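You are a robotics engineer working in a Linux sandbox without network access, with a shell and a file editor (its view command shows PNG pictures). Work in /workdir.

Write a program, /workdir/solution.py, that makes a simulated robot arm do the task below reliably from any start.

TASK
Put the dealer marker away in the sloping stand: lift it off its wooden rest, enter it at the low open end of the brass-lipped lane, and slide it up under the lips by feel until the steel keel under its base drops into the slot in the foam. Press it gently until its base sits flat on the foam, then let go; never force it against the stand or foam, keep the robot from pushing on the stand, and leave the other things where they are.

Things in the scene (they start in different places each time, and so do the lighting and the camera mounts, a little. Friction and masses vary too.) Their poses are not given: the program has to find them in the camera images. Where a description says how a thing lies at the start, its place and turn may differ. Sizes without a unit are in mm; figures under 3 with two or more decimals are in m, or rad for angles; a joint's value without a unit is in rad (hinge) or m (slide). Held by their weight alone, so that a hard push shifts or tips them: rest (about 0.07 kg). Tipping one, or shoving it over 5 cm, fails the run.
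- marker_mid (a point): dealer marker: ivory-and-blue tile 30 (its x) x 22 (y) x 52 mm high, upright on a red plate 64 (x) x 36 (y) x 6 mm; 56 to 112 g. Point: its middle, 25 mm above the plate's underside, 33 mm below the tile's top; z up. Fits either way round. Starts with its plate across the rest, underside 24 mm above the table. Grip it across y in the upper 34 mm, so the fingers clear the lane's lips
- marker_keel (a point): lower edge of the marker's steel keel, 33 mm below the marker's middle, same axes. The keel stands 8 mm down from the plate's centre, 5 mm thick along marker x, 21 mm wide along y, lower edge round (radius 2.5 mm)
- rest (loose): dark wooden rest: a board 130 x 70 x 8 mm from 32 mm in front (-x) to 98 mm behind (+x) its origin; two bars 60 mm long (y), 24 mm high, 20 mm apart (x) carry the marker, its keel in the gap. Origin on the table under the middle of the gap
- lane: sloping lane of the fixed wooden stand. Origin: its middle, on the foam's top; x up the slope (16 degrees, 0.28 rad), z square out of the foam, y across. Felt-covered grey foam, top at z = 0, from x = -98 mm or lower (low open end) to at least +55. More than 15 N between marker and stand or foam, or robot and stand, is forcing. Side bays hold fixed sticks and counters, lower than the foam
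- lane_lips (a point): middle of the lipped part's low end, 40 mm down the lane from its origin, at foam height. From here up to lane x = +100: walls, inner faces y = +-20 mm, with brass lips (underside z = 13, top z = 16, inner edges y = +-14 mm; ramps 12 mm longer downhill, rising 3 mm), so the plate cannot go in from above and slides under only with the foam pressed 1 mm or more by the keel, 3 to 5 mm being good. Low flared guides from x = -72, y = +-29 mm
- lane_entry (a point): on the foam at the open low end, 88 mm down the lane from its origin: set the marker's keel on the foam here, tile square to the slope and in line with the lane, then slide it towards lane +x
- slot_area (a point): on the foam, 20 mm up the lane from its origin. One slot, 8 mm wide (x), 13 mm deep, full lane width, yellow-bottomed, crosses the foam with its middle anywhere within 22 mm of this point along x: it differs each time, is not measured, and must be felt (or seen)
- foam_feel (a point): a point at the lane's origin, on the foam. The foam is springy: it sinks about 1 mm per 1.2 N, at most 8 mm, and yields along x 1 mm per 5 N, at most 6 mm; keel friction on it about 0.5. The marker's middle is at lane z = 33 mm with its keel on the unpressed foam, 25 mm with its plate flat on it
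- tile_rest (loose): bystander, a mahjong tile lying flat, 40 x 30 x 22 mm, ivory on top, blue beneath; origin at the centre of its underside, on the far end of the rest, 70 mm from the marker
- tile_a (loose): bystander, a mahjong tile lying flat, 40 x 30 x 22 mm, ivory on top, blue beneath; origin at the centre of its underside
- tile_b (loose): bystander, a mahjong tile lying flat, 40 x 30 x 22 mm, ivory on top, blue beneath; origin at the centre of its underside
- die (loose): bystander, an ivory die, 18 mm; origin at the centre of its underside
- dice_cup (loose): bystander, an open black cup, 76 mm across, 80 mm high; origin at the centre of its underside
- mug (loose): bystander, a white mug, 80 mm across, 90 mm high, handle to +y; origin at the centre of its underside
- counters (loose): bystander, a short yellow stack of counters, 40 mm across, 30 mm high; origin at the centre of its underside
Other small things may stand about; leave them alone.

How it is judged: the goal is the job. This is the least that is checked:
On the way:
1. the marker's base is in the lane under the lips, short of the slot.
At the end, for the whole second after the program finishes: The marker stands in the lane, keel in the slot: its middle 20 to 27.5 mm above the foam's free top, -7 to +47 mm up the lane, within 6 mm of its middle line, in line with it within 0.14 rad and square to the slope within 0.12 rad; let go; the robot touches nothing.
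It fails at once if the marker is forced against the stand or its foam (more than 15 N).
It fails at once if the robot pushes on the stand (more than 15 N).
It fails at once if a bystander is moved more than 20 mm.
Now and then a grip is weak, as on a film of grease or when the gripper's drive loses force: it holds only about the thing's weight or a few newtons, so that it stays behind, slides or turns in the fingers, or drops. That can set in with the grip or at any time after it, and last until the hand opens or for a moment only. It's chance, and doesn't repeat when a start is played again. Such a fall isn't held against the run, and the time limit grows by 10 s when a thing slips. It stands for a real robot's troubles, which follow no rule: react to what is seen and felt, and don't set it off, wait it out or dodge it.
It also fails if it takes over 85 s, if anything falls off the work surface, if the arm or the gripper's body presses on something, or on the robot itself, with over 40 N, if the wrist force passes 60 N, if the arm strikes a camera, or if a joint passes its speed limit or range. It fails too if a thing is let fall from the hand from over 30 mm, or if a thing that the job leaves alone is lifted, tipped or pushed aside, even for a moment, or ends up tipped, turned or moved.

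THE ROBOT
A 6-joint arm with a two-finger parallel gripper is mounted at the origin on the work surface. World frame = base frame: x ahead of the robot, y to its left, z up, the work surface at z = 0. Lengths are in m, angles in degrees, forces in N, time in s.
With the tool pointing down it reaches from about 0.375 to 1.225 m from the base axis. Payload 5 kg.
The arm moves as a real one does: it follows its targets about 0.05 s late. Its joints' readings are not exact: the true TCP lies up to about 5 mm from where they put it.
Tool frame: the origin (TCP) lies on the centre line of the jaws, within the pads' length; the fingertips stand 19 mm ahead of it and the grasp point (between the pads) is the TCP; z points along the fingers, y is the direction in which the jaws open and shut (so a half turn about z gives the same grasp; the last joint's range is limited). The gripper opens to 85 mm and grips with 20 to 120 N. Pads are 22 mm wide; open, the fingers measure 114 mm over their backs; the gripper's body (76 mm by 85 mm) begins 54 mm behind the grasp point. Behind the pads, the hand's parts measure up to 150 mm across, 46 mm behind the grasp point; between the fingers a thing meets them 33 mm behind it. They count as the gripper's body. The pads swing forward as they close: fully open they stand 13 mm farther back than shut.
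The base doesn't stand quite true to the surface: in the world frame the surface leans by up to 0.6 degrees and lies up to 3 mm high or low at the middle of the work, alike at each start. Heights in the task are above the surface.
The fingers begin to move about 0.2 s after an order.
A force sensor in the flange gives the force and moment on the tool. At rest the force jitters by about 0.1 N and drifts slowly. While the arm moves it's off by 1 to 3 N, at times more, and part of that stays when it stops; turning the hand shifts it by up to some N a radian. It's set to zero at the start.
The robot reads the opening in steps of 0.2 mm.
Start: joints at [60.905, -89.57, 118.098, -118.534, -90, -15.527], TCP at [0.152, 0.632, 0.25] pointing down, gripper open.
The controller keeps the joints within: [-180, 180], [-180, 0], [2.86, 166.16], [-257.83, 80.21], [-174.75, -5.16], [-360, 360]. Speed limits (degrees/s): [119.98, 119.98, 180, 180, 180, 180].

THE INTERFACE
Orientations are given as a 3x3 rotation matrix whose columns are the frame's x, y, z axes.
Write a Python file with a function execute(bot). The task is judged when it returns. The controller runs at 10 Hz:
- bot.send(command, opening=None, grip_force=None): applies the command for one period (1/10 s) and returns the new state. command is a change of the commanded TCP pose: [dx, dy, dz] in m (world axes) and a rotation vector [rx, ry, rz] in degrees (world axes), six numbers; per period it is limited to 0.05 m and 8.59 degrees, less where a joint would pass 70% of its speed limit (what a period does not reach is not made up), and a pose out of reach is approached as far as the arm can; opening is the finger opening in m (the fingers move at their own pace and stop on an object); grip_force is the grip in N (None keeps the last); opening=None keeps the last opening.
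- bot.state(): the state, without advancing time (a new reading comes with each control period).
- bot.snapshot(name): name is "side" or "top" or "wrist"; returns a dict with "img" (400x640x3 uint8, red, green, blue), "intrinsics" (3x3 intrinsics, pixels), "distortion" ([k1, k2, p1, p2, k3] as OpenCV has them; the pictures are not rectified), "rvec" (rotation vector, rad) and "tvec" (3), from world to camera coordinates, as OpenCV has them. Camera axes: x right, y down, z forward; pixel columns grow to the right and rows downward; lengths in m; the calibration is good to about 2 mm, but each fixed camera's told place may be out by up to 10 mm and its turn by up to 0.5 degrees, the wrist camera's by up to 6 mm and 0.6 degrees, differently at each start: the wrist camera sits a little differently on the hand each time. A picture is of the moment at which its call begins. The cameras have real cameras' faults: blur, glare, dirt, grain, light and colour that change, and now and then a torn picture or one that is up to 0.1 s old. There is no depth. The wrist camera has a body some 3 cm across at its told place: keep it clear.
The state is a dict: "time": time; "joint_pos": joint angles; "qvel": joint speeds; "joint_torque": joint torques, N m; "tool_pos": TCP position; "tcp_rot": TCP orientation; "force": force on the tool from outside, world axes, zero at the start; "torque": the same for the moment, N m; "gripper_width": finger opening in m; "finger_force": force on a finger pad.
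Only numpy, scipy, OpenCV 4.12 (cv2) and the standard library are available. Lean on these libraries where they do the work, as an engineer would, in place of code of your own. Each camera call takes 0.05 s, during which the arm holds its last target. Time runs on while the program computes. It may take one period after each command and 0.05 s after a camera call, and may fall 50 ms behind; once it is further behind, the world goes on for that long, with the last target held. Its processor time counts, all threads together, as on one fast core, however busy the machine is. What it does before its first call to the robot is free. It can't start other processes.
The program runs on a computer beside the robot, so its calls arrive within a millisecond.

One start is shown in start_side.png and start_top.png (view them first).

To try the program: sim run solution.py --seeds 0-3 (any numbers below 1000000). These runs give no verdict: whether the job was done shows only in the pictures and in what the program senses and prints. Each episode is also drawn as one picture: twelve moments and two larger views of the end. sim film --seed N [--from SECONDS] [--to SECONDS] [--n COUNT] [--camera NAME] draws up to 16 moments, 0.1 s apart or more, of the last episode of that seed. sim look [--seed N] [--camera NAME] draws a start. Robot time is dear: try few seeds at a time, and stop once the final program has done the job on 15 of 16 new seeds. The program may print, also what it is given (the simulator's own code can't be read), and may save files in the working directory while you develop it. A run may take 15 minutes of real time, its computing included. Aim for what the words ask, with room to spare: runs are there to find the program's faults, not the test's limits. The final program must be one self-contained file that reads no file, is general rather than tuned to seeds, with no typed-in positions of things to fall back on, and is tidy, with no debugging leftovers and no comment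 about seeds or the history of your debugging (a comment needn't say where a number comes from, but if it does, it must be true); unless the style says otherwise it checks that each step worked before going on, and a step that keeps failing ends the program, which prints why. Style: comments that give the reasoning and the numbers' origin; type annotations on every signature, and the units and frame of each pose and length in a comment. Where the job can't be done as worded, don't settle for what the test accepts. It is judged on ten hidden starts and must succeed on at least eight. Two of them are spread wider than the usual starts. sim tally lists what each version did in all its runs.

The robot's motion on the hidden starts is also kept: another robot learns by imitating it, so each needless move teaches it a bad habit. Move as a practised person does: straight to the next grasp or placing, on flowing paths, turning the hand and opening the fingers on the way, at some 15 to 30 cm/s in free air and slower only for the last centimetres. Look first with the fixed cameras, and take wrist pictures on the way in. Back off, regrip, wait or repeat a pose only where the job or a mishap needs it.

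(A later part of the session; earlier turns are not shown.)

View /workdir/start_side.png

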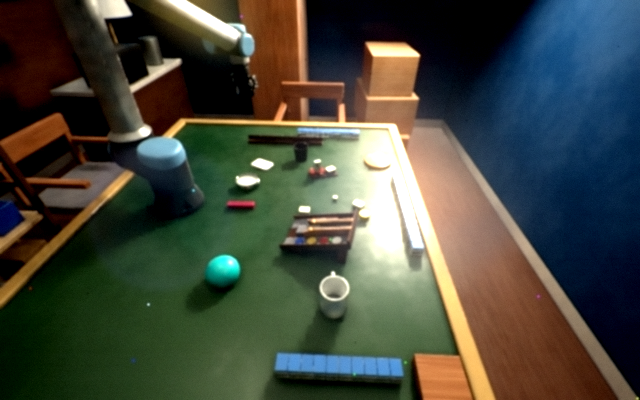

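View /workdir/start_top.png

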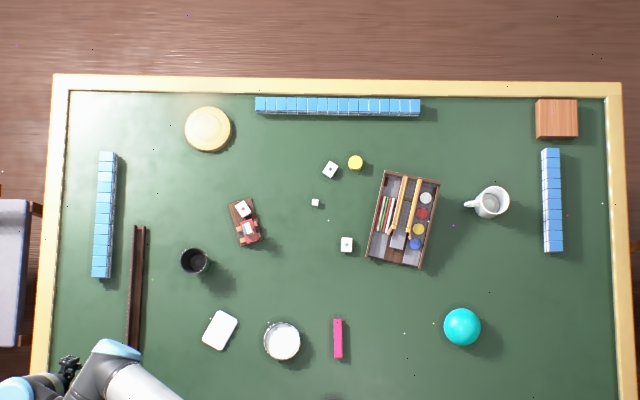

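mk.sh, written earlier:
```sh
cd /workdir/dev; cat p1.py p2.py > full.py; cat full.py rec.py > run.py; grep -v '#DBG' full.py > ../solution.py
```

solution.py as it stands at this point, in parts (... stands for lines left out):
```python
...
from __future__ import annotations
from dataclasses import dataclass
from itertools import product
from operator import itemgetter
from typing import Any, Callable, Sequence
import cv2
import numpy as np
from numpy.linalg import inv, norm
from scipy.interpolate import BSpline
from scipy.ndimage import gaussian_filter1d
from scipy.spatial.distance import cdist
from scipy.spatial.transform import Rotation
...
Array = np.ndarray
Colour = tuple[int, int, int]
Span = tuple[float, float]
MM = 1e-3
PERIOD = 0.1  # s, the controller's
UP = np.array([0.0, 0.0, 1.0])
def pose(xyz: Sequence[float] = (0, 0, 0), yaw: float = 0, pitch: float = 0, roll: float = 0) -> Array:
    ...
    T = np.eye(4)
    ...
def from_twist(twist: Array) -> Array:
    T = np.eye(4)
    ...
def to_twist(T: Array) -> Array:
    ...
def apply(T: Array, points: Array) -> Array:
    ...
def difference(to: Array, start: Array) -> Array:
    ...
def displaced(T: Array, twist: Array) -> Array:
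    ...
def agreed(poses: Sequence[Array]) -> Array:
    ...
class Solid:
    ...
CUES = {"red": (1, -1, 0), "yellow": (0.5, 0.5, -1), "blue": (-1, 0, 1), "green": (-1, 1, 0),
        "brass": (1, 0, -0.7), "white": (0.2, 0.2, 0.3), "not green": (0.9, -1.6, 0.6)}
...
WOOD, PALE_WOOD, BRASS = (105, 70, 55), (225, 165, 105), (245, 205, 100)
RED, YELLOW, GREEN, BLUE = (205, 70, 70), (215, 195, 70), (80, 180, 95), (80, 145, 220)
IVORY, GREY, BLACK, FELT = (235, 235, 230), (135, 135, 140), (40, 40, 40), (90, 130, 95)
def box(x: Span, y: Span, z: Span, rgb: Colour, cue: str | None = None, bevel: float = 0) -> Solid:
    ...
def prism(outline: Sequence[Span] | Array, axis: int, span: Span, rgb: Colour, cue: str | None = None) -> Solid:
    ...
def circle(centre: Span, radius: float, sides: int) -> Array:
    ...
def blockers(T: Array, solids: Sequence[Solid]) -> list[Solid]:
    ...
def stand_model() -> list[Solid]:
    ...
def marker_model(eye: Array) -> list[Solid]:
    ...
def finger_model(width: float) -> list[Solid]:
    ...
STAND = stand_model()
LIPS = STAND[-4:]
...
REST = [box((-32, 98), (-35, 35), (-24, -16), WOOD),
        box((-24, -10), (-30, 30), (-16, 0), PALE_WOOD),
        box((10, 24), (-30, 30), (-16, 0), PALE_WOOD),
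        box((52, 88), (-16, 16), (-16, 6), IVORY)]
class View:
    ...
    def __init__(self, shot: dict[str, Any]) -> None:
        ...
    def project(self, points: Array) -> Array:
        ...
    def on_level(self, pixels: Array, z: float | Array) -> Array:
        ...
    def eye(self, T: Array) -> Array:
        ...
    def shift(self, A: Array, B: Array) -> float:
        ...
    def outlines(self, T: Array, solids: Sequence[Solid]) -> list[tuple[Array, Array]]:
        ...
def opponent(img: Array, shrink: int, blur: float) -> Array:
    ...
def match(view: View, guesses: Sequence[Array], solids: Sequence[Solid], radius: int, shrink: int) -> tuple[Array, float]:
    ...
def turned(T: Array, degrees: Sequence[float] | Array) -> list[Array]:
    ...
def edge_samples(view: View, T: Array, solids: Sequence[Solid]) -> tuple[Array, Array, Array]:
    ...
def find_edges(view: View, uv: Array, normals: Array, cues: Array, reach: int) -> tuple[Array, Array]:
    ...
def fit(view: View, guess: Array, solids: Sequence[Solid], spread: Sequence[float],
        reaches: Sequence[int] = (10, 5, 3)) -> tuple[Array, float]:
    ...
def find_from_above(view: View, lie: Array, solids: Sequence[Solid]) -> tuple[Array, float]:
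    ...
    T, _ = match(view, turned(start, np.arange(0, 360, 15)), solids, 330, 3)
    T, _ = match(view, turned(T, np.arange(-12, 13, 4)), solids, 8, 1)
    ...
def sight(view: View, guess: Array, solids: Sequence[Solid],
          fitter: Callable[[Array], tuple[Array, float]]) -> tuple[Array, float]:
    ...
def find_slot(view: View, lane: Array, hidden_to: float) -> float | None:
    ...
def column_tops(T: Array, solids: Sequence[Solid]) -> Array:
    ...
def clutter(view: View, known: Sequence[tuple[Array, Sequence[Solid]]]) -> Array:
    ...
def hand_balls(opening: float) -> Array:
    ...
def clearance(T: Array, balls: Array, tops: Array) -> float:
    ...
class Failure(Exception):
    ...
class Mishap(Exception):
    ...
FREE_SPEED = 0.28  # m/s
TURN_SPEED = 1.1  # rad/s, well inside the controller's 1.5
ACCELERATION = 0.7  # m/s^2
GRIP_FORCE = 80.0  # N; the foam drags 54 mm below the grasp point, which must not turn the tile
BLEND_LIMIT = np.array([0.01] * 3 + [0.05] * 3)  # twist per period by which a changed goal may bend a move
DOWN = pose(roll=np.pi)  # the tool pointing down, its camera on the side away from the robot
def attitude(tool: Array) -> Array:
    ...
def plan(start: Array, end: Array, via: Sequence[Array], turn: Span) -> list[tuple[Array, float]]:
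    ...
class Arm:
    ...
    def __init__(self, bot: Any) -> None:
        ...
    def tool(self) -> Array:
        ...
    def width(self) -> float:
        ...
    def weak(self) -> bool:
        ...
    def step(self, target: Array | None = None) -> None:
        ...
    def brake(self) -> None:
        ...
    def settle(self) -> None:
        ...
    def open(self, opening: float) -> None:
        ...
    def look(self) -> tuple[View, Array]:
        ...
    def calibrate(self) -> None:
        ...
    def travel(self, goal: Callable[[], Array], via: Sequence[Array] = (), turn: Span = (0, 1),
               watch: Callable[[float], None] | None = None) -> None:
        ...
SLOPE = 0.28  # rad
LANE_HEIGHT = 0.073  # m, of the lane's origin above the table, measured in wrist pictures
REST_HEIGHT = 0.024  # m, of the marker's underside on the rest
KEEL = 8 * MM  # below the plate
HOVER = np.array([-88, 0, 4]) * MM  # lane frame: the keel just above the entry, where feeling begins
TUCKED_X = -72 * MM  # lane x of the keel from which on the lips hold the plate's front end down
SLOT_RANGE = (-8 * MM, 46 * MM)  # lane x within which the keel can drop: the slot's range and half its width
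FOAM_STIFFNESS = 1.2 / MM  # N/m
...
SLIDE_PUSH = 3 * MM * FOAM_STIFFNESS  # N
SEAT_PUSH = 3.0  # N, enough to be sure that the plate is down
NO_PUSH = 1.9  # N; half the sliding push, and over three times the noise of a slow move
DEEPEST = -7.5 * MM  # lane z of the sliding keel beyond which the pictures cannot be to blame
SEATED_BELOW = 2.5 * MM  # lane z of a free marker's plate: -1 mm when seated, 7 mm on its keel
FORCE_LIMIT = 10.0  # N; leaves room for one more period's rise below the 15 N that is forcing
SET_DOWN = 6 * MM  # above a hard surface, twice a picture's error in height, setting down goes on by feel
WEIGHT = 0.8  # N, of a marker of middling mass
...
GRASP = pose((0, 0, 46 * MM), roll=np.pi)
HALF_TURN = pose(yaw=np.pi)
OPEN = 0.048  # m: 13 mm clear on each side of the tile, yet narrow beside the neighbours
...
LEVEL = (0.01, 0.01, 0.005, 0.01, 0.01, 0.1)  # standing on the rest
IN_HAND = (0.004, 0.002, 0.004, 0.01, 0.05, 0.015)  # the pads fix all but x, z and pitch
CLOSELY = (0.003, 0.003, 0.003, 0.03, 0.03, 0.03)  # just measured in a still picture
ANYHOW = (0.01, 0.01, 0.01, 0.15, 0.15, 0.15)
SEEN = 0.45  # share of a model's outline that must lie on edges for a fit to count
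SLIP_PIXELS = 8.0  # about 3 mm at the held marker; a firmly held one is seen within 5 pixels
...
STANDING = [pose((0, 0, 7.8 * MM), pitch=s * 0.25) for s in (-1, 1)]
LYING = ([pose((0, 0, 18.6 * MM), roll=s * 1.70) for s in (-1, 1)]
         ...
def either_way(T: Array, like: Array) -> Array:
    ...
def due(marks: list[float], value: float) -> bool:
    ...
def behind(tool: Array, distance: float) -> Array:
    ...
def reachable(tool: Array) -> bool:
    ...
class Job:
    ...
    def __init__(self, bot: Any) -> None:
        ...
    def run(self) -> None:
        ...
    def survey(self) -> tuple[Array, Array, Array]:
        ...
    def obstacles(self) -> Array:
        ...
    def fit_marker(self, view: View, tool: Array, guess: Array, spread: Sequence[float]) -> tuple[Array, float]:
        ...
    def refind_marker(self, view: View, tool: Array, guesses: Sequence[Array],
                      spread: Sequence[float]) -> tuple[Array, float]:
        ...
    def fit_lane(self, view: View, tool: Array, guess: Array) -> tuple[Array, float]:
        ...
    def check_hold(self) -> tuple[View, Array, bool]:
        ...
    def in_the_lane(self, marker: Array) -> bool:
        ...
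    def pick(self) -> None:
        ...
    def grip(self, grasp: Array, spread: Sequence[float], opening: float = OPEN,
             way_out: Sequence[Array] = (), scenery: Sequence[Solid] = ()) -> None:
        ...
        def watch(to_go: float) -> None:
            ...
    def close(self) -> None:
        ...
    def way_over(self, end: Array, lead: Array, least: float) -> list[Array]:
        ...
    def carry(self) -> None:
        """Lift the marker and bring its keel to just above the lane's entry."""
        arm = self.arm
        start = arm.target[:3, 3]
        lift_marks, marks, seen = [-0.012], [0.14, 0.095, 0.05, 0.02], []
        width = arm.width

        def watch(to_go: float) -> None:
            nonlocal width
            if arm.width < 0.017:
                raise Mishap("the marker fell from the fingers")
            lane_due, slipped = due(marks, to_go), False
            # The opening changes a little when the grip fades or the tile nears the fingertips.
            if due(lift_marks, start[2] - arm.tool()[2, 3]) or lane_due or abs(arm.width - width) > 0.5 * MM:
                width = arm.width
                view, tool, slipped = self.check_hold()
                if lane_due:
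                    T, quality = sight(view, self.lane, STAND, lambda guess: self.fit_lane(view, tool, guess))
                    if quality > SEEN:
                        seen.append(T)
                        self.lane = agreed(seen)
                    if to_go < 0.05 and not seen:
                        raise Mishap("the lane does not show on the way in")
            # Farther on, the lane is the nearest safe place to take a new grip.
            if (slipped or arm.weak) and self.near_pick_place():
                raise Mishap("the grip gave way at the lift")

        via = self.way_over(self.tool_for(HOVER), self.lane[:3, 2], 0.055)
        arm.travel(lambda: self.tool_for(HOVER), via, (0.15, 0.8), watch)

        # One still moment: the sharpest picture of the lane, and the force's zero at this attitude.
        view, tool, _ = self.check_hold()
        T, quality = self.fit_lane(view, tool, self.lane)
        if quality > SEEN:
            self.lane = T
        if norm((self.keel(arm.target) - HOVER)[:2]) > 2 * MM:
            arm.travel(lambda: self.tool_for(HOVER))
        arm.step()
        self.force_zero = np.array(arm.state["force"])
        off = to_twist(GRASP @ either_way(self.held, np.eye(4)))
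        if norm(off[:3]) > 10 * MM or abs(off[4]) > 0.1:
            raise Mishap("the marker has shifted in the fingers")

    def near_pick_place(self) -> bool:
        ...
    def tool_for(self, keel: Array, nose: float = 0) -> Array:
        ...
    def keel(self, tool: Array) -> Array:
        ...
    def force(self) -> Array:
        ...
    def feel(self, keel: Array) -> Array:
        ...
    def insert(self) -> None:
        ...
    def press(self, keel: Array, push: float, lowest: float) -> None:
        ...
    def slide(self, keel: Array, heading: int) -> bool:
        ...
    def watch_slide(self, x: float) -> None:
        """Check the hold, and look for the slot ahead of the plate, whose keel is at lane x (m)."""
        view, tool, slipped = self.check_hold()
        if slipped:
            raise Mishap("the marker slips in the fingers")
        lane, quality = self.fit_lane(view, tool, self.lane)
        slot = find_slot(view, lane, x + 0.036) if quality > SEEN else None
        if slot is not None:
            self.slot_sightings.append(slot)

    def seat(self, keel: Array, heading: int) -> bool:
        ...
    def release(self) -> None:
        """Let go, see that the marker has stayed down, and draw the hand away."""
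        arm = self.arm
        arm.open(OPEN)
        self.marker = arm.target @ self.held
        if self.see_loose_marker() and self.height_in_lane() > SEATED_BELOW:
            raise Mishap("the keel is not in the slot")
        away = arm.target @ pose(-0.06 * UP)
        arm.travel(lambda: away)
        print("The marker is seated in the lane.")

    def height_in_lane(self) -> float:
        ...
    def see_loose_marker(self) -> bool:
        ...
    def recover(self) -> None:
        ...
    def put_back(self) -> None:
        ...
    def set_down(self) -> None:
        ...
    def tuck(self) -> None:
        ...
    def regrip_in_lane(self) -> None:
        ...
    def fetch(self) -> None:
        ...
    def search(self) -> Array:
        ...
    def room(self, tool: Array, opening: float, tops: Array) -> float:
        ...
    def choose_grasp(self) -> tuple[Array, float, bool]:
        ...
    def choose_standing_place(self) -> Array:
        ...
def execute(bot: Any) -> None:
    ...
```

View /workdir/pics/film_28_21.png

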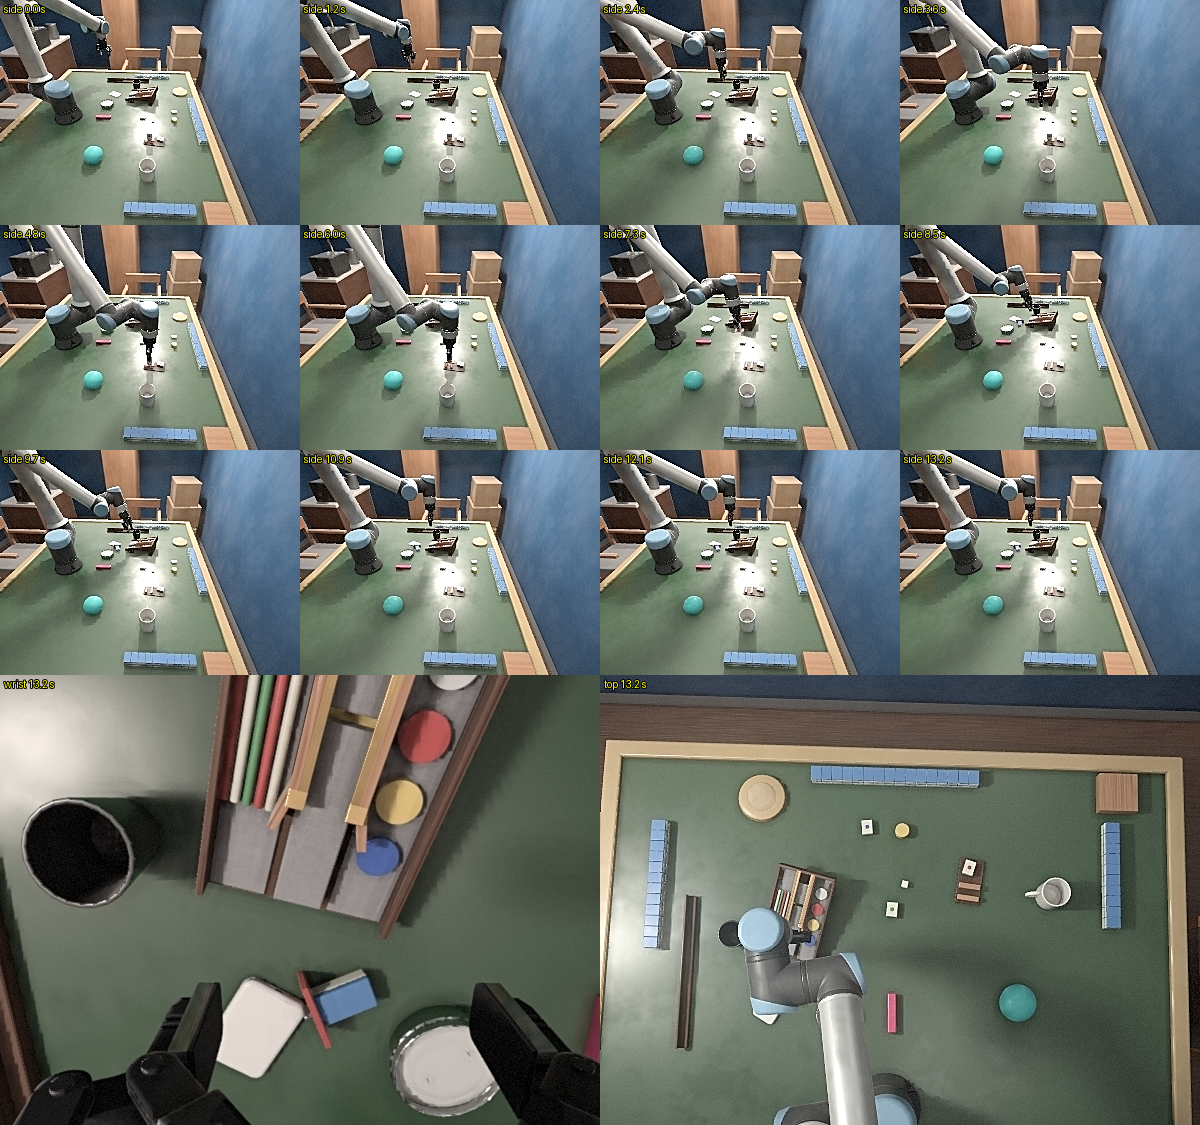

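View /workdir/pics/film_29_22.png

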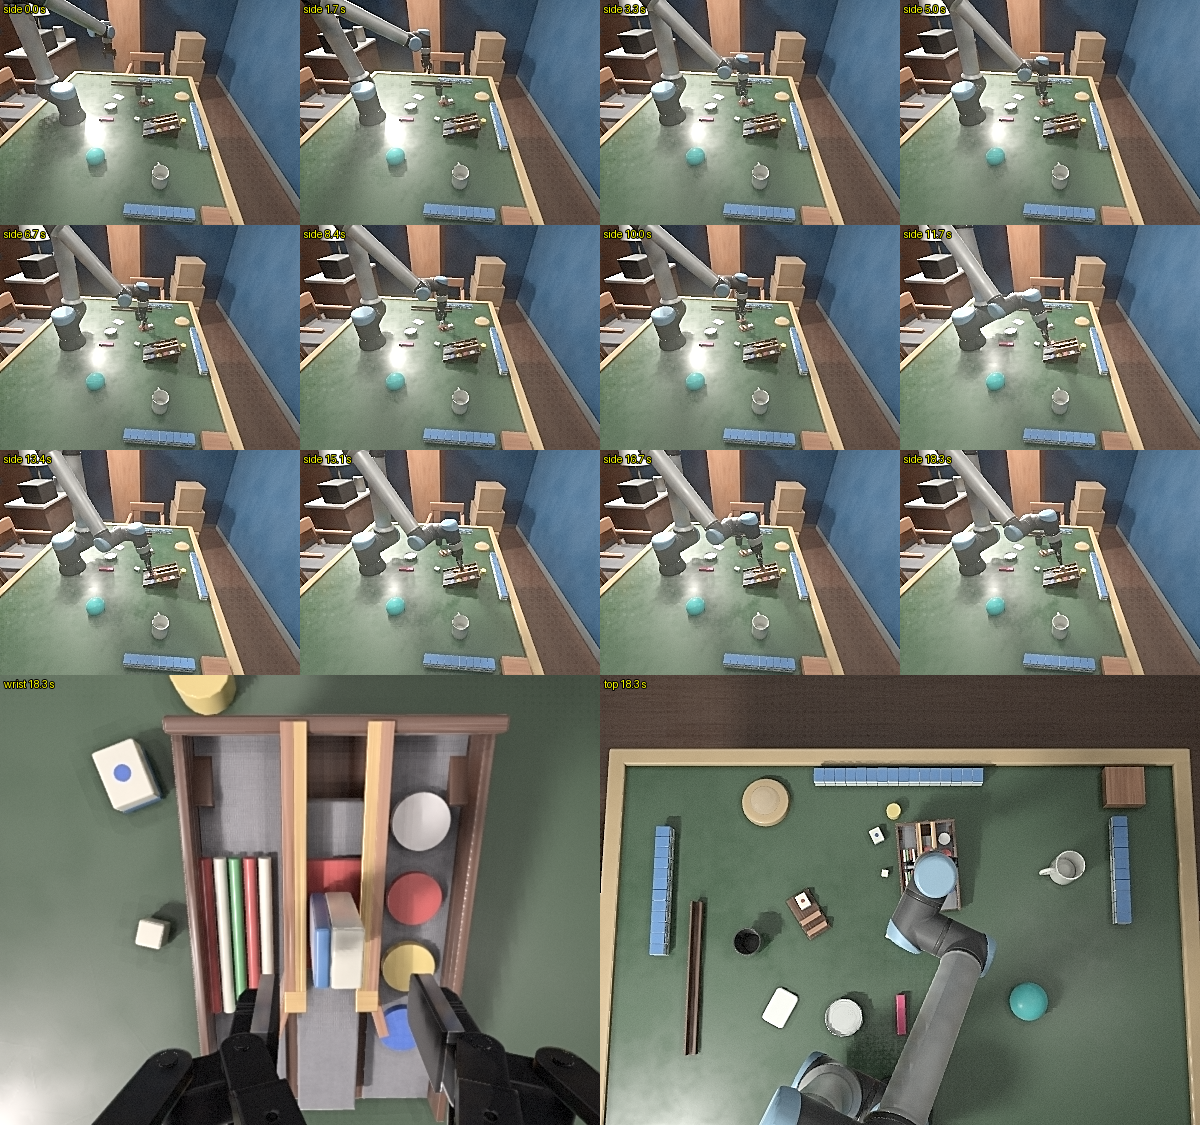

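```bash
cd /workdir/dev; python3 - <<'E'
def R(a,b):
    global s
    assert s.count(a)==1,(a,s.count(a)); s=s.replace(a,b)
s=open('p2.py').read()
R('''        width = arm.width

        def watch(to_go: float) -> None:
            nonlocal width
''','''        width, slipped = arm.width, False

        def watch(to_go: float) -> None:
            nonlocal width, slipped
''')
R("lane_due, slipped = due(marks, to_go), False","lane_due = due(marks, to_go)")
R('''                view, tool, slipped = self.check_hold()
                if lane_due:''','''                view, tool, moved = self.check_hold()
                slipped |= moved
                if lane_due:''')
R("        view, tool, _ = self.check_hold()\n","        view, tool, moved = self.check_hold()\n")
R('''        off = to_twist(GRASP @ either_way(self.held, np.eye(4)))
        if norm(off[:3]) > 10 * MM or abs(off[4]) > 0.1:
''','''        if slipped or moved:  # its pitch is now too unsure for the 2 mm of play under the lips
''')
R('''        if self.see_loose_marker() and self.height_in_lane() > SEATED_BELOW:
''','''        seen = self.see_loose_marker()
        if seen and self.height_in_lane() > SEATED_BELOW:
''')
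R('''        print("The marker is seated in the lane.")''','''        x, y, z = (inv(self.lane) @ self.marker)[:3, 3] / MM
        print(f"Seated, as {'seen' if seen else 'felt'}: the plate is at lane x {x:.1f}, y {y:.1f}, z {z:.1f} mm.")''')
R("arm.travel(lambda: away)\n","arm.travel(lambda: away)\n")
open('p2.py','w').write(s)
E
sh mk.sh; cat ../solution.py | sed -n '290,2000p'; awk 'length>120' ../solution.py | wc -l
```

```text
    points, normals, owner, uv = points[inside], normals[inside], owner[inside], uv[inside]
    inner, outer = (labels[tuple(np.round(uv + k * normals).astype(int).T[::-1])] for k in (-1.5, 2.0))
    colours = np.array([s.rgb for s in solids] + [FELT], float)
    cues = np.array([CUES.get(s.cue, (0, 0, 0)) for s in solids], float)[owner]
    shows = (inner == owner) & (((colours[owner] - colours[outer]) * cues).sum(1) > 35)
    return points[shows], normals[shows], cues[shows]


def find_edges(view: View, uv: Array, normals: Array, cues: Array, reach: int) -> tuple[Array, Array]:
    """For each pixel: how far along its normal (pixels) its cue falls most, and how clearly (0..1)."""
    steps = np.arange(-reach - 3, reach + 4)
    along = np.array([-1.2, 0, 1.2])[:, None] * (normals[:, ::-1] * (1, -1))[:, None, None]
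    grid = uv[:, None, None] + steps[:, None, None] * normals[:, None, None] + along
    rgb = cv2.remap(view.img, grid.reshape(len(uv), -1, 2).astype(np.float32), None, cv2.INTER_LINEAR,
                    borderMode=cv2.BORDER_REPLICATE)
    profile = np.einsum("nskc,nc->ns", rgb.reshape(len(uv), -1, 3, 3).astype(float), cues) * view.gain / 3
    fall = -gaussian_filter1d(profile, 0.9, axis=1, order=1, mode="nearest")
    k = 3 + np.argmax((fall * np.exp(-0.5 * (steps / (1.2 * reach)) ** 2))[:, 3:-3], axis=1)
    before, peak, after = (fall[np.arange(len(k)), k + j] for j in (-1, 0, 1))
    between = np.clip(0.5 * (after - before) / np.maximum(2 * peak - before - after, 1e-3), -1, 1)
    return steps[k] + between, np.clip((peak - 2) / 8, 0, 1)


def fit(view: View, guess: Array, solids: Sequence[Solid], spread: Sequence[float],
        reaches: Sequence[int] = (10, 5, 3)) -> tuple[Array, float]:
    """Pose that lays the thing's outlines on the picture's edges, and the share of them that
    then lie on one, glare aside. `spread` (twist, thing's frame) says how far off the guess may
    be; `reaches` how far (pixels) edges are looked for in each round."""
    T, stiffness = guess, 1 / np.asarray(spread, float)
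    for reach in reaches:
        points, normals, cues = edge_samples(view, T, solids)
        if len(points) < 25:
            return guess, 0.0
        uv = view.project(apply(T, points))
        offsets, clarity = find_edges(view, uv, normals, cues, reach)
        edges = (uv * normals).sum(1) + offsets
        # Gauss-Newton with Cauchy weights that tighten, so that false edges drop out.
        for tolerance in np.geomspace(1.5 * reach, 0.3 * reach, 4):
            in_camera = inv(view.camera) @ T
            q = apply(in_camera, points)
            slope = view.K[0, 0] / q[:, 2:] * np.c_[normals, -(normals * q[:, :2]).sum(1) / q[:, 2]] @ in_camera[:3, :3]
            miss = edges - (view.project(apply(T, points)) * normals).sum(1)
            weight = 0.4 * np.sqrt(clarity) / (1 + (miss / tolerance) ** 2)
            A = np.vstack([np.c_[slope, np.cross(points, slope)] * weight[:, None], np.diag(stiffness)])
            b = np.r_[miss * weight, to_twist(inv(T) @ guess) * stiffness]
            T = T @ from_twist(np.linalg.lstsq(A, b, rcond=None)[0])
    on_edge = (abs(miss) < 1.3) & (clarity > 0.15)
    glared = view.img[tuple(np.round(uv + 2 * normals).astype(int).T[::-1])].min(1) > 245
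    return T, float(on_edge.sum() / max((on_edge | ~glared).sum(), 0.5 * len(points)))


def find_from_above(view: View, lie: Array, solids: Sequence[Solid]) -> tuple[Array, float]:
    """Find a thing anywhere in the top picture and at any turn. `lie` gives its height and tilt."""
    start = lie.copy()
    start[:3, 3] = view.on_level(view.K[:2, 2], lie[2, 3])
    T, _ = match(view, turned(start, np.arange(0, 360, 15)), solids, 330, 3)
    T, _ = match(view, turned(T, np.arange(-12, 13, 4)), solids, 8, 1)
    return match(view, turned(T, (-2, 0, 2)), solids, 3, 1)


def sight(view: View, guess: Array, solids: Sequence[Solid],
          fitter: Callable[[Array], tuple[Array, float]]) -> tuple[Array, float]:
    """Fit a thing from its guessed pose or, if that fits poorly, from a colour match. The match
    reaches 64 pixels: the top camera's worst 27 mm, seen from 0.17 m."""
    direct = fitter(guess)
    if direct[1] > 0.7:
        return direct
    return max(direct, fitter(match(view, turned(guess, (-5, 0, 5)), solids, 64, 4)[0]), key=itemgetter(1))


def find_slot(view: View, lane: Array, hidden_to: float) -> float | None:
    """Lane x (m) of the slot's middle. Dark wall or yellow bottom, the slot has far less blue
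    than the grey foam on both sides of it, which a shadow's single edge has not."""
    x = np.arange(-14, 54.1, 0.5) * MM
    grid = np.array([(at, y, 0) for at in x for y in np.arange(-8, 8.1, 2) * MM])
    uv = view.project(apply(lane, grid)).astype(np.float32).reshape(len(x), -1, 2)
    blue = np.log(cv2.remap(view.img[..., 2], uv, None, cv2.INTER_LINEAR).mean(1) * view.gain + 15)
    shown = ((uv > 1) & (uv < np.array(view.img.shape[1::-1]) - 2)).all((1, 2)) & (x > hidden_to)
    middles = np.arange(17, len(x) - 17)  # in steps of 0.5 mm, so the slot's edges are 8 to each side
    depth = np.array([min(blue[k - 16:k - 8].mean(), blue[k + 9:k + 17].mean()) - blue[k - 7:k + 8].mean()
                      if shown[k - 16:k + 17].all() else 0 for k in middles])
    return float(x[middles[depth.argmax()]]) if depth.max() > 0.3 else None


# ---------------------------------------------------------------- free space

def column_tops(T: Array, solids: Sequence[Solid]) -> Array:
    """World points (m) every 6 mm on the top of a thing at pose T."""
    low = np.array([s.corners.min(0) for s in solids])
    high = np.array([s.corners.max(0) for s in solids])
    xy = np.array(list(product(*np.linspace(low.min(0), high.max(0), 40).T[:2])))
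    over = ((xy[:, None] >= low[:, :2]) & (xy[:, None] <= high[:, :2])).all(2)
    return apply(T, np.c_[xy, np.where(over, high[:, 2], low[:, 2].min()).max(1)])


def clutter(view: View, known: Sequence[tuple[Array, Sequence[Solid]]]) -> Array:
    """World points (m) on the tops of whatever else stands on the felt in the top picture.
    Things over 55 mm across are taken to be as tall as the mug, the others as the counters."""
    rgb = cv2.blur(view.img, (3, 3)).astype(np.float32)
    green = np.clip(400 * (1 - (rgb[..., ::2].max(2) + 5) / (rgb[..., 1] + 5)), 0, 255).astype(np.uint8)
    mask = (green < 0.4 * cv2.medianBlur(green, 61)).astype(np.uint8)
    for T, solids in known:
        outline = cv2.convexHull(np.vstack([uv for uv, _ in view.outlines(T, solids)])).astype(np.int32)
        cv2.fillConvexPoly(mask, outline, 0)
        cv2.polylines(mask, [outline], True, 0, 5)
    mask = cv2.morphologyEx(cv2.morphologyEx(mask, cv2.MORPH_OPEN, np.ones((3, 3))), cv2.MORPH_CLOSE, np.ones((7, 7)))
    across = int(0.055 * view.K[0, 0] / view.camera[2, 3])
    tall = cv2.morphologyEx(mask, cv2.MORPH_OPEN, cv2.getStructuringElement(cv2.MORPH_ELLIPSE, (across, across)))
    rows, columns = 2 * np.array(np.nonzero(mask[::2, ::2]))
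    return view.on_level(np.c_[columns, rows], np.where(tall[rows, columns], 0.09, 0.03))


def hand_balls(opening: float) -> Array:
    """Balls (x, y, z, radius in m, tool frame) that cover the hand at an opening in m."""
    half = opening / MM / 2
    sides = [ball for s in (-1, 1) for ball in ((-7, s * (half + 4), 14, 5), (7, s * (half + 4), 14, 5),
                                                (0, s * (half + 8), -5, 13), (0, s * (half + 22), -45, 22))]
    return MM * np.array(sides + [(0, 0, -90, 46), (0, 0, -150, 50), (0, 0, -220, 62), (84, -15, -124, 26)])


def clearance(T: Array, balls: Array, tops: Array) -> float:
    """Least gap (m) between balls carried at pose T and upright columns with these tops."""
    apart = apply(T, balls[:, :3])[:, None] - tops
    apart[..., 2] = np.maximum(apart[..., 2], 0)
    return float((norm(apart, axis=2).min(1, initial=1.0) - balls[:, 3]).min())


# ---------------------------------------------------------------- the arm

class Failure(Exception):
    """The job cannot go on."""


class Mishap(Exception):
    """The marker is not where it should be, or not firmly held; the job can go on."""


FREE_SPEED = 0.28  # m/s
TURN_SPEED = 1.1  # rad/s, well inside the controller's 1.5
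ACCELERATION = 0.7  # m/s^2
GRIP_FORCE = 80.0  # N; the foam drags 54 mm below the grasp point, which must not turn the tile
BLEND_LIMIT = np.array([0.01] * 3 + [0.05] * 3)  # twist per period by which a changed goal may bend a move
DOWN = pose(roll=np.pi)  # the tool pointing down, its camera on the side away from the robot


def attitude(tool: Array) -> Array:
    """Yaw, pitch and roll (rad) of the tool away from DOWN."""
    return Rotation.from_matrix((tool @ DOWN)[:3, :3]).as_euler("ZYX")


def plan(start: Array, end: Array, via: Sequence[Array], turn: Span) -> list[tuple[Array, float]]:
    """One TCP pose per period along a smooth path that rounds the points `via` (m), each with
    the way (m) still to go. The hand turns between the shares `turn` of the way; it does so by
    its attitude, so that its yaw never passes a half turn and the last joint never winds up."""
    points = np.array([start[:3, 3], *via, end[:3, 3]])
    degree = min(3, len(points) - 1)
    knots = np.r_[[0] * degree, np.linspace(0, 1, len(points) - degree + 1), [1] * degree]
    path = BSpline(knots, points, degree)(np.linspace(0, 1, 400))
    ds = norm(np.diff(path, axis=0), axis=1) + 1e-7
    way = np.r_[0, np.cumsum(ds)]
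    rotation = attitude(end) - attitude(start)
    share = np.clip((way / way[-1] - turn[0]) / (turn[1] - turn[0]), 0, 1)
    share = share ** 2 * (3 - 2 * share)
    bend = norm(np.gradient(np.gradient(path, way, axis=0), way, axis=0), axis=1)
    speed = np.minimum.reduce([np.full(len(way), FREE_SPEED),
                               TURN_SPEED / (abs(rotation).sum() * np.gradient(share, way) + 1e-6),
                               np.sqrt(ACCELERATION / (bend + 1e-6)),
                               0.03 + 3.5 * (way[-1] - way)])  # slower for the last centimetres
    speed[[0, -1]] = 0
    for order in (range(len(ds)), range(len(ds))[::-1]):  # speeding up, then braking
        for k in order:
            slowest = min(speed[k:k + 2])
            speed[k:k + 2] = np.minimum(speed[k:k + 2], np.sqrt(slowest ** 2 + 2 * ACCELERATION * ds[k]))
    times = np.r_[0, np.cumsum(2 * ds / (speed[1:] + speed[:-1]))]
    ticks = np.linspace(0, times[-1], int(times[-1] / PERIOD) + 2)[1:]
    table = np.c_[path, attitude(start) + share[:, None] * rotation, way[-1] - way]
    rows = np.array([np.interp(ticks, times, column) for column in table.T]).T
    return [(pose(row[:3], *row[3:6]) @ DOWN, row[6]) for row in rows]


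class Arm:
    """The robot, driven by whole poses instead of changes of pose."""

    def __init__(self, bot: Any) -> None:
        self.bot = bot
        self.state = bot.state()
        self.target = self.tool()  # the TCP pose last commanded
        self.change = np.zeros(6)  # the last command, a twist
        self.opening: float | None = None  # m, sent with the next command
        self.mount = np.eye(4)  # the wrist camera's true pose in the tool frame
        self.told_mount = np.eye(4)  # and its told one

    def tool(self) -> Array:
        """The TCP's pose as the joints tell it."""
        T = pose(self.state["tool_pos"])
        T[:3, :3] = self.state["tcp_rot"]
        return T

    @property
    def width(self) -> float:
        """The fingers' opening, m."""
        return self.state["gripper_width"]

    @property
    def weak(self) -> bool:
        """Whether the fingers press with far less than was ordered."""
        return self.state["finger_force"] < 0.4 * GRIP_FORCE

    def step(self, target: Array | None = None) -> None:
        """One period towards a TCP pose, or holding the last one."""
        target = self.target if target is None else target
        self.change = difference(target, self.target)
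        self.state = self.bot.send(np.r_[self.change[:3], np.degrees(self.change[3:])], self.opening, GRIP_FORCE)
        self.target = target

    def brake(self) -> None:
        """Come to a stop in mid-move, without a jerk if the move is fast."""
        while norm(self.change[:3]) > 10 * MM:
            self.step(displaced(self.target, 0.5 * self.change))
        self.step()

    def settle(self) -> None:
        """The controller drops what a period did not reach, so count on from where the arm is."""
        self.step()
        if norm(difference(self.tool(), self.target) * (1, 1, 1, 0.1, 0.1, 0.1)) > 3 * MM:
            self.step()
            self.target = self.tool()

    def open(self, opening: float) -> None:
        """Open the fingers to a width (m) and wait until they are clear of the tile."""
        self.opening = opening
        for _ in range(10):
            self.step()
            if self.width > opening - 0.016:
                return
        raise Failure("the fingers do not open")

    def look(self) -> tuple[View, Array]:
        """A wrist picture, and the TCP's pose that goes with it."""
        view = View(self.bot.snapshot("wrist"))
        tool = view.camera @ inv(self.told_mount)
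        view.camera = tool @ self.mount
        return view, tool

    def calibrate(self) -> None:
        """Find the wrist camera's true place from where it sees the fingertips. Its turn of up to
        0.6 degrees is taken as a shift, which is right at the fingers, where it matters."""
        tool, fingers = self.tool(), finger_model(self.width)
        for _ in range(3):
            view = View(self.bot.snapshot("wrist"))
            self.mount = self.told_mount = inv(tool) @ view.camera
            seen, quality = max((fit(view, tool @ pose((0, y, 0)), fingers, [6 * MM] * 3 + [1e-4] * 3, (16, 10, 5, 3))
                                 for y in (-3 * MM, 3 * MM)), key=itemgetter(1))
            if quality > 0.6:
                self.mount = inv(seen) @ view.camera
                return
        print("The fingertips do not show clearly; using the wrist camera's told place.")

    def travel(self, goal: Callable[[], Array], via: Sequence[Array] = (), turn: Span = (0, 1),
               watch: Callable[[float], None] | None = None) -> None:
        """Move the TCP to goal(). watch(way to go, m) is called each period and may change the
        goal; the change is blended in without stopping."""
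        end = goal()
        path = plan(self.target, end, via, turn)
        eased = correction = np.zeros(6)
        for k, (T, to_go) in enumerate(path + [path[-1]] * 10):
            wanted = difference(goal(), end)
            if k >= len(path) and norm((wanted - correction) * (1, 1, 1, 0.05, 0.05, 0.05)) < 0.7 * MM:
                break
            eased = eased + np.clip(0.6 * (wanted - eased), -BLEND_LIMIT, BLEND_LIMIT)
            correction = correction + 0.75 * (eased - correction)
            self.step(displaced(T, correction))
            if watch:
                watch(to_go)
< truncated lines 275-579 >
...ise
        return force

    def insert(self) -> None:
        """Press the keel into the foam, slide it up to the slot and seat it; once more, back down
        the lane, if the slot was missed."""
        keel = self.keel(self.arm.target)
        keel[1] = 0
        if keel[2] < -KEEL / 2:  # gripped afresh with the keel already in the slot
            self.press(keel, SEAT_PUSH, DEEPEST - KEEL)
            return
        self.press(keel, SLIDE_PUSH, DEEPEST)
        passed = bool(self.slot_sightings) and keel[0] > np.median(self.slot_sightings)
        for heading in (-1, 1) if passed else (1, -1):
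            while self.slide(keel, heading):
                if self.seat(keel, heading):
                    return
        raise Failure("no slot can be felt")

    def press(self, keel: Array, push: float, lowest: float) -> None:
        """Lower the keel point (m, lane frame) until the foam pushes back with `push` N, each step
        by half of what is missing, but not below lane z `lowest` (m)."""
        force = self.force()
        while force[2] < 0.73 * push:  # the arm lags, and adds most of the rest by itself
            keel[2] -= np.clip(0.5 * (push - force[2]) / FOAM_STIFFNESS, 0.3 * MM, 1.3 * MM)
            if keel[2] < lowest:
                raise Mishap("the marker gives way instead of the foam")
            force = self.feel(keel)

    def slide(self, keel: Array, heading: int) -> bool:
        """Slide the keel point (m, lane frame) up (+1) or down (-1) the lane. True when the foam's
        push ends, as it does over the slot; False at the end of the slot's range."""
        stride, unwatched = 0.0, 0
        while keel[0] < SLOT_RANGE[1] if heading > 0 else keel[0] > SLOT_RANGE[0]:
            # 5 cm/s until the slot is near, then 1.5 cm/s, at which its far wall adds under 8 N a period.
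            if self.slot_sightings:
                plain = abs(np.median(self.slot_sightings) - keel[0]) - 7 * MM
            else:
                plain = SLOT_RANGE[0] - keel[0]
            stride = min(stride + 2 * MM, np.clip(0.6 * plain, 1.5 * MM, 5 * MM))
            keel[0] += heading * stride
            force = self.feel(keel)
            if keel[0] > SLOT_RANGE[0] and (force[2] < NO_PUSH or -heading * force[0] > 7):
                return True
            if plain > 2 * MM or force[2] > SLIDE_PUSH:  # near the slot, a fading push is not followed down
                keel[2] += 0.15 * np.clip(force[2] - SLIDE_PUSH, -2.5, 2.5) / FOAM_STIFFNESS
            if keel[2] < DEEPEST:
                raise Mishap("the marker gives way instead of the foam")
            unwatched += 1 if force[2] > NO_PUSH else 3  # a lost push may be a slip
            if unwatched >= 5 and (plain > 6 * MM or not self.slot_sightings):
                unwatched = 0
                self.watch_slide(keel[0])
        return False

    def watch_slide(self, x: float) -> None:
        """Check the hold, and look for the slot ahead of the plate, whose keel is at lane x (m)."""
        view, tool, slipped = self.check_hold()
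        if slipped:
            raise Mishap("the marker slips in the fingers")
        lane, quality = self.fit_lane(view, tool, self.lane)
        slot = find_slot(view, lane, x + 0.036) if quality > SEEN else None
        if slot is not None:
            self.slot_sightings.append(slot)

    def seat(self, keel: Array, heading: int) -> bool:
        """Lower the keel point (m, lane frame) into the slot until the plate presses on the foam.
        False if the foam pushes back too soon, so that the keel must still be on top of it."""
        # The push ends as the keel's round edge rolls over the slot's rim, some 2.5 mm short of its
        # middle; the far wall, if that was met first, is 1.5 mm past it.
        keel[0] = self.keel(self.arm.tool())[0] + heading * (2.5 if -heading * self.force()[0] < 4 else -1.5) * MM
        self.feel(keel)
        sliding = keel[2]
        self.press(keel, SEAT_PUSH, sliding - KEEL - 2 * MM)
        return sliding - keel[2] > KEEL / 2  # 7 mm if all is as it should be

    def release(self) -> None:
        """Let go, see that the marker has stayed down, and draw the hand away."""
        arm = self.arm
        arm.open(OPEN)
        self.marker = arm.target @ self.held
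        seen = self.see_loose_marker()
        if seen and self.height_in_lane() > SEATED_BELOW:
            raise Mishap("the keel is not in the slot")
        away = arm.target @ pose(-0.06 * UP)
        arm.travel(lambda: away)
        x, y, z = (inv(self.lane) @ self.marker)[:3, 3] / MM
        print(f"Seated, as {'seen' if seen else 'felt'}: the plate is at lane x {x:.1f}, y {y:.1f}, z {z:.1f} mm.")

    def height_in_lane(self) -> float:
        """Of the free marker's plate above the foam, m."""
        return float((inv(self.lane) @ self.marker)[2, 3])

    # ---- after a mishap

    def see_loose_marker(self) -> bool:
        """Update the pose of the marker that has just been let go, if it is still about there."""
        guess, spread = self.marker, ANYHOW
        if self.in_the_lane(guess):  # walls and lips keep it square
            x = apply(inv(self.lane) @ guess, -KEEL * UP)[0]
            guess, spread = either_way(self.lane @ pose((x, 0, KEEL / 2)), guess), (0.01, 0.002, 0.005, 0.02, 0.02, 0.03)
        for shifts in ((0,), (-0.024, -0.012, 0, 0.012, 0.024)):
            view, tool = self.arm.look()
            T, quality = self.refind_marker(view, tool, [guess @ pose((x, 0, 0)) for x in shifts], spread)
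            if quality > 0.55:
                self.marker = T
                return True
        return False

    def recover(self) -> None:
        """Get a good grip on the marker again, wherever it is now."""
        arm = self.arm
        arm.brake()
        if arm.opening == 0.0:
            try:
                if arm.width < 0.017:
                    raise Mishap("the fingers are empty")
                self.check_hold()
                if self.in_the_lane(arm.target @ self.held):
                    self.tuck()
                elif self.near_pick_place():
                    self.put_back()
                else:
                    return
            except Mishap as what:
                print(f"  Then {what}.")
            if self.in_the_lane(arm.target @ self.held) or not self.near_pick_place():
                self.marker = arm.target @ self.held
            arm.open(OPEN)
        found = self.see_loose_marker()
        if found and self.in_the_lane(self.marker):
            self.regrip_in_lane()
        elif found and self.marker[2, 2] > 0.95 and self.near_pick_place():
            grasp = either_way(self.marker @ GRASP, arm.target)
            arm.travel(lambda: grasp, [np.r_[grasp[:2, 3], arm.target[2, 3]]])
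            self.close()
        else:
            self.fetch()

    def put_back(self) -> None:
        """Return the marker, barely lifted, to where it stood."""
        arm = self.arm
        back = self.marker @ inv(self.held)
        lifted = (arm.target - back)[2, 3]
        if lifted > 3 * MM:  # from lower down it may as well be let go
            arm.travel(lambda: pose(min(lifted, SET_DOWN) * UP) @ back)
            self.set_down()

    def set_down(self) -> None:
        """Lower the held marker, from at most SET_DOWN above a hard surface, until it is felt to touch."""
        arm = self.arm
        arm.step()
        free = arm.state["force"][2]
        for _ in range(round(SET_DOWN / MM) + 3):
            arm.step(pose(-MM * UP) @ arm.target)
            if arm.state["force"][2] > free + 1.5:
                return

    def tuck(self) -> None:
        """Ease the plate's front end under the lips. At the open end a marker that is let go falls
        over down the slope; under the lips it stands. Nose down, it gets there with the keel only
        grazing the foam, which takes next to no grip."""
        arm, nose = self.arm, 0.14  # rad: halfway between touching the lips and touching the foam
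        for _ in range(4):
            keel = self.keel(arm.target)
            if keel[0] > TUCKED_X - 3 * MM:
                return
            keel[1:] = 0, 1 * MM
            arm.travel(lambda: self.tool_for(keel, nose))
            while keel[0] < TUCKED_X + 3 * MM and norm(self.force()) < 6:
                keel[0] += 3 * MM
                arm.step(self.tool_for(keel, nose))
            self.check_hold()

    def regrip_in_lane(self) -> None:
        """Grip the marker afresh where it stands. The hand keeps to the lane's middle line, so that
        the closing fingers cannot squeeze the plate against a wall."""
        arm = self.arm
        x = (inv(self.lane) @ self.marker)[0, 3]
        z = -1 * MM if self.height_in_lane() < KEEL / 2 else KEEL - 1 * MM  # its weight sinks the foam 1 mm
        square = self.lane @ pose((x, 0, z))
        self.marker = either_way(square, self.marker)
        arm.travel(lambda: square @ GRASP)
        arm.step()
        self.force_zero = arm.state["force"] - WEIGHT * UP
        self.close()

    def fetch(self) -> None:
        """Find the fallen marker and grip it; if it lies on its side, stand it up first."""
        arm = self.arm
        self.marker = self.search()
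        lowest = apply(self.marker, np.vstack([s.corners for s in marker_model(UP)] + [-KEEL * UP]))[:, 2].min()
        if abs(lowest - self.table) < 8 * MM:  # it lies on the felt, and so shows the felt's height here
            self.table = lowest
        grasp, opening, usual = self.choose_grasp()
        self.grip(grasp, CLOSELY, opening)
        if not usual:
            self.marker = self.choose_standing_place()
            end = pose(SET_DOWN * UP) @ self.marker @ inv(self.held)
            arm.travel(lambda: end, self.way_over(end, UP, 0.12), (0.25, 0.7))
            self.set_down()
            arm.open(opening)
            arm.settle()
            way_out = [behind(arm.target, 0.04), behind(arm.target, 0.08) + 0.04 * UP]
            self.grip(inv(self.marker) @ either_way(self.marker @ GRASP, DOWN), ANYHOW, way_out=way_out)

    def search(self) -> Array:
        """The pose of the marker, which lies somewhere near where it was last known to be."""
        arm = self.arm
        arm.opening = 0.085  # so that the fingers hide the least
        for aside in ((0, 0), (-0.1, -0.04), (0.08, 0.08)):
            place = self.marker[:2, 3] + aside
            above = pose((*place, 0.24)) @ DOWN  # from here the camera sees about 0.14 m all round
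            arm.travel(lambda: above, [arm.target[:3, 3] + 0.04 * UP], (0.3, 1))
            arm.settle()
            view, tool = arm.look()
            lies = [pose((*place, self.table)) @ lie for lie in STANDING + LYING] + [pose((*place, self.rest[2, 3]))]
            x, y, _ = apply(inv(self.lane), np.r_[place, self.lane[2, 3]])
            if abs(y) < 0.15 and -0.2 < x < 0.15:  # it may be on the stand
                lies += [self.lane @ pose((x, y, -5 * MM)) @ lie for lie in STANDING + LYING]
            found = []
            for T in lies:
                T, _ = match(view, turned(T, np.arange(0, 360, 15)), marker_model(view.eye(T)), 180, 3)
                T, _ = match(view, turned(T, np.arange(-20, 21, 10)), marker_model(view.eye(T)), 12, 2)
                T, quality = self.refind_marker(view, tool, [T], ANYHOW)
                _, likeness = match(view, [T], marker_model(view.eye(T)), 2, 2)
                found.append((T, quality * likeness))
            T, score = max(found, key=itemgetter(1))
            if score > 0.5:  # true finds score about 0.9, false ones up to 0.45
                return T
        raise Failure("the fallen marker cannot be found")

    def room(self, tool: Array, opening: float, tops: Array) -> float:
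        """Least gap (m) between the hand at this pose and the table or the things on it."""
        balls = hand_balls(opening)
        table = (apply(tool, balls[:, :3])[:, 2] - balls[:, 3]).min() - self.table
        return min(table, clearance(tool, balls, tops))

    def choose_grasp(self) -> tuple[Array, float, bool]:
        """A TCP pose (marker's frame) and opening (m) for the fallen marker, and whether that is the
        usual grasp. Others go across either pair of the tile's faces, leaning towards its top."""
        tops = self.obstacles()
        tops = tops[norm(tops[:, :2] - self.marker[:2, 3], axis=1) < 0.35]
        options = []
        for quarter, lean, back in product(range(4), range(-70, 71, 10), (0, 5, 10, 15)):  # -, degrees, mm
            grasp = GRASP @ pose(yaw=quarter * np.pi / 2, pitch=np.radians(lean)) @ pose(-back * MM * UP)
            opening = 0.05 if quarter % 2 else 0.042  # 10 mm clear on each side
            tool = self.marker @ grasp
            can_stand = self.room(pose(UP * self.table) @ STANDING[0] @ grasp, opening, tops[:0]) > 0.02
            if can_stand and reachable(tool):
                gap = min(self.room(tool @ pose(-d * UP), opening, tops) for d in (0, 0.03, 0.06))
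                usual = quarter % 2 == 0 and lean == 0 and back <= 5
                slant = max(np.arccos(-tool[2, 2]), np.radians(abs(lean)))  # now, or when standing it up
                worth = min(gap / MM, 6) + 4 * usual - 0.1 * back - 2 * slant - 0.2 * abs(attitude(tool)[0])
                if gap > -3 * MM:  # the balls are a generous cover
                    options.append((worth, grasp, opening, usual))
        if not options:
            raise Failure("the fallen marker lies where the fingers cannot get at it")
        return max(options, key=itemgetter(0))[1:]

    def choose_standing_place(self) -> Array:
        """A pose near by in which the held marker can stand on the felt, with room for the hand."""
        tops = self.obstacles()
        tops = tops[norm(tops[:, :2] - self.marker[:2, 3], axis=1) < 0.5][::3]
        now, options = attitude(self.arm.target), []
        for dx, dy in product(np.arange(-0.2, 0.21, 0.05), repeat=2):
            spot = np.r_[self.marker[:2, 3] + (dx, dy), self.table]
            # The plate's corners reach 37 mm, and the spot must be well within reach and on the felt.
            if not 0.45 < norm(spot[:2]) < 0.75 or clearance(pose(spot), np.array([[0, 0, 0, 0.055]]), tops) < 0:
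                continue
            for yaw, lie in product(np.arange(12) * np.pi / 6, STANDING):
                T = pose(spot, yaw) @ lie
                tool = T @ inv(self.held)
                if reachable(tool):
                    turn = abs(attitude(tool) - now).sum() + abs(attitude(tool)).sum()
                    options.append((min(self.room(tool, OPEN, tops) / MM, 20) - turn - 10 * np.hypot(dx, dy), T))
        if not options or max(options, key=itemgetter(0))[0] < -8:
            raise Failure("there is no room to stand the marker up")
        return max(options, key=itemgetter(0))[1]


def execute(bot: Any) -> None:
    try:
        Job(bot).run()
    except Failure as why:
        print(f"Stopped: {why}.")
2
```

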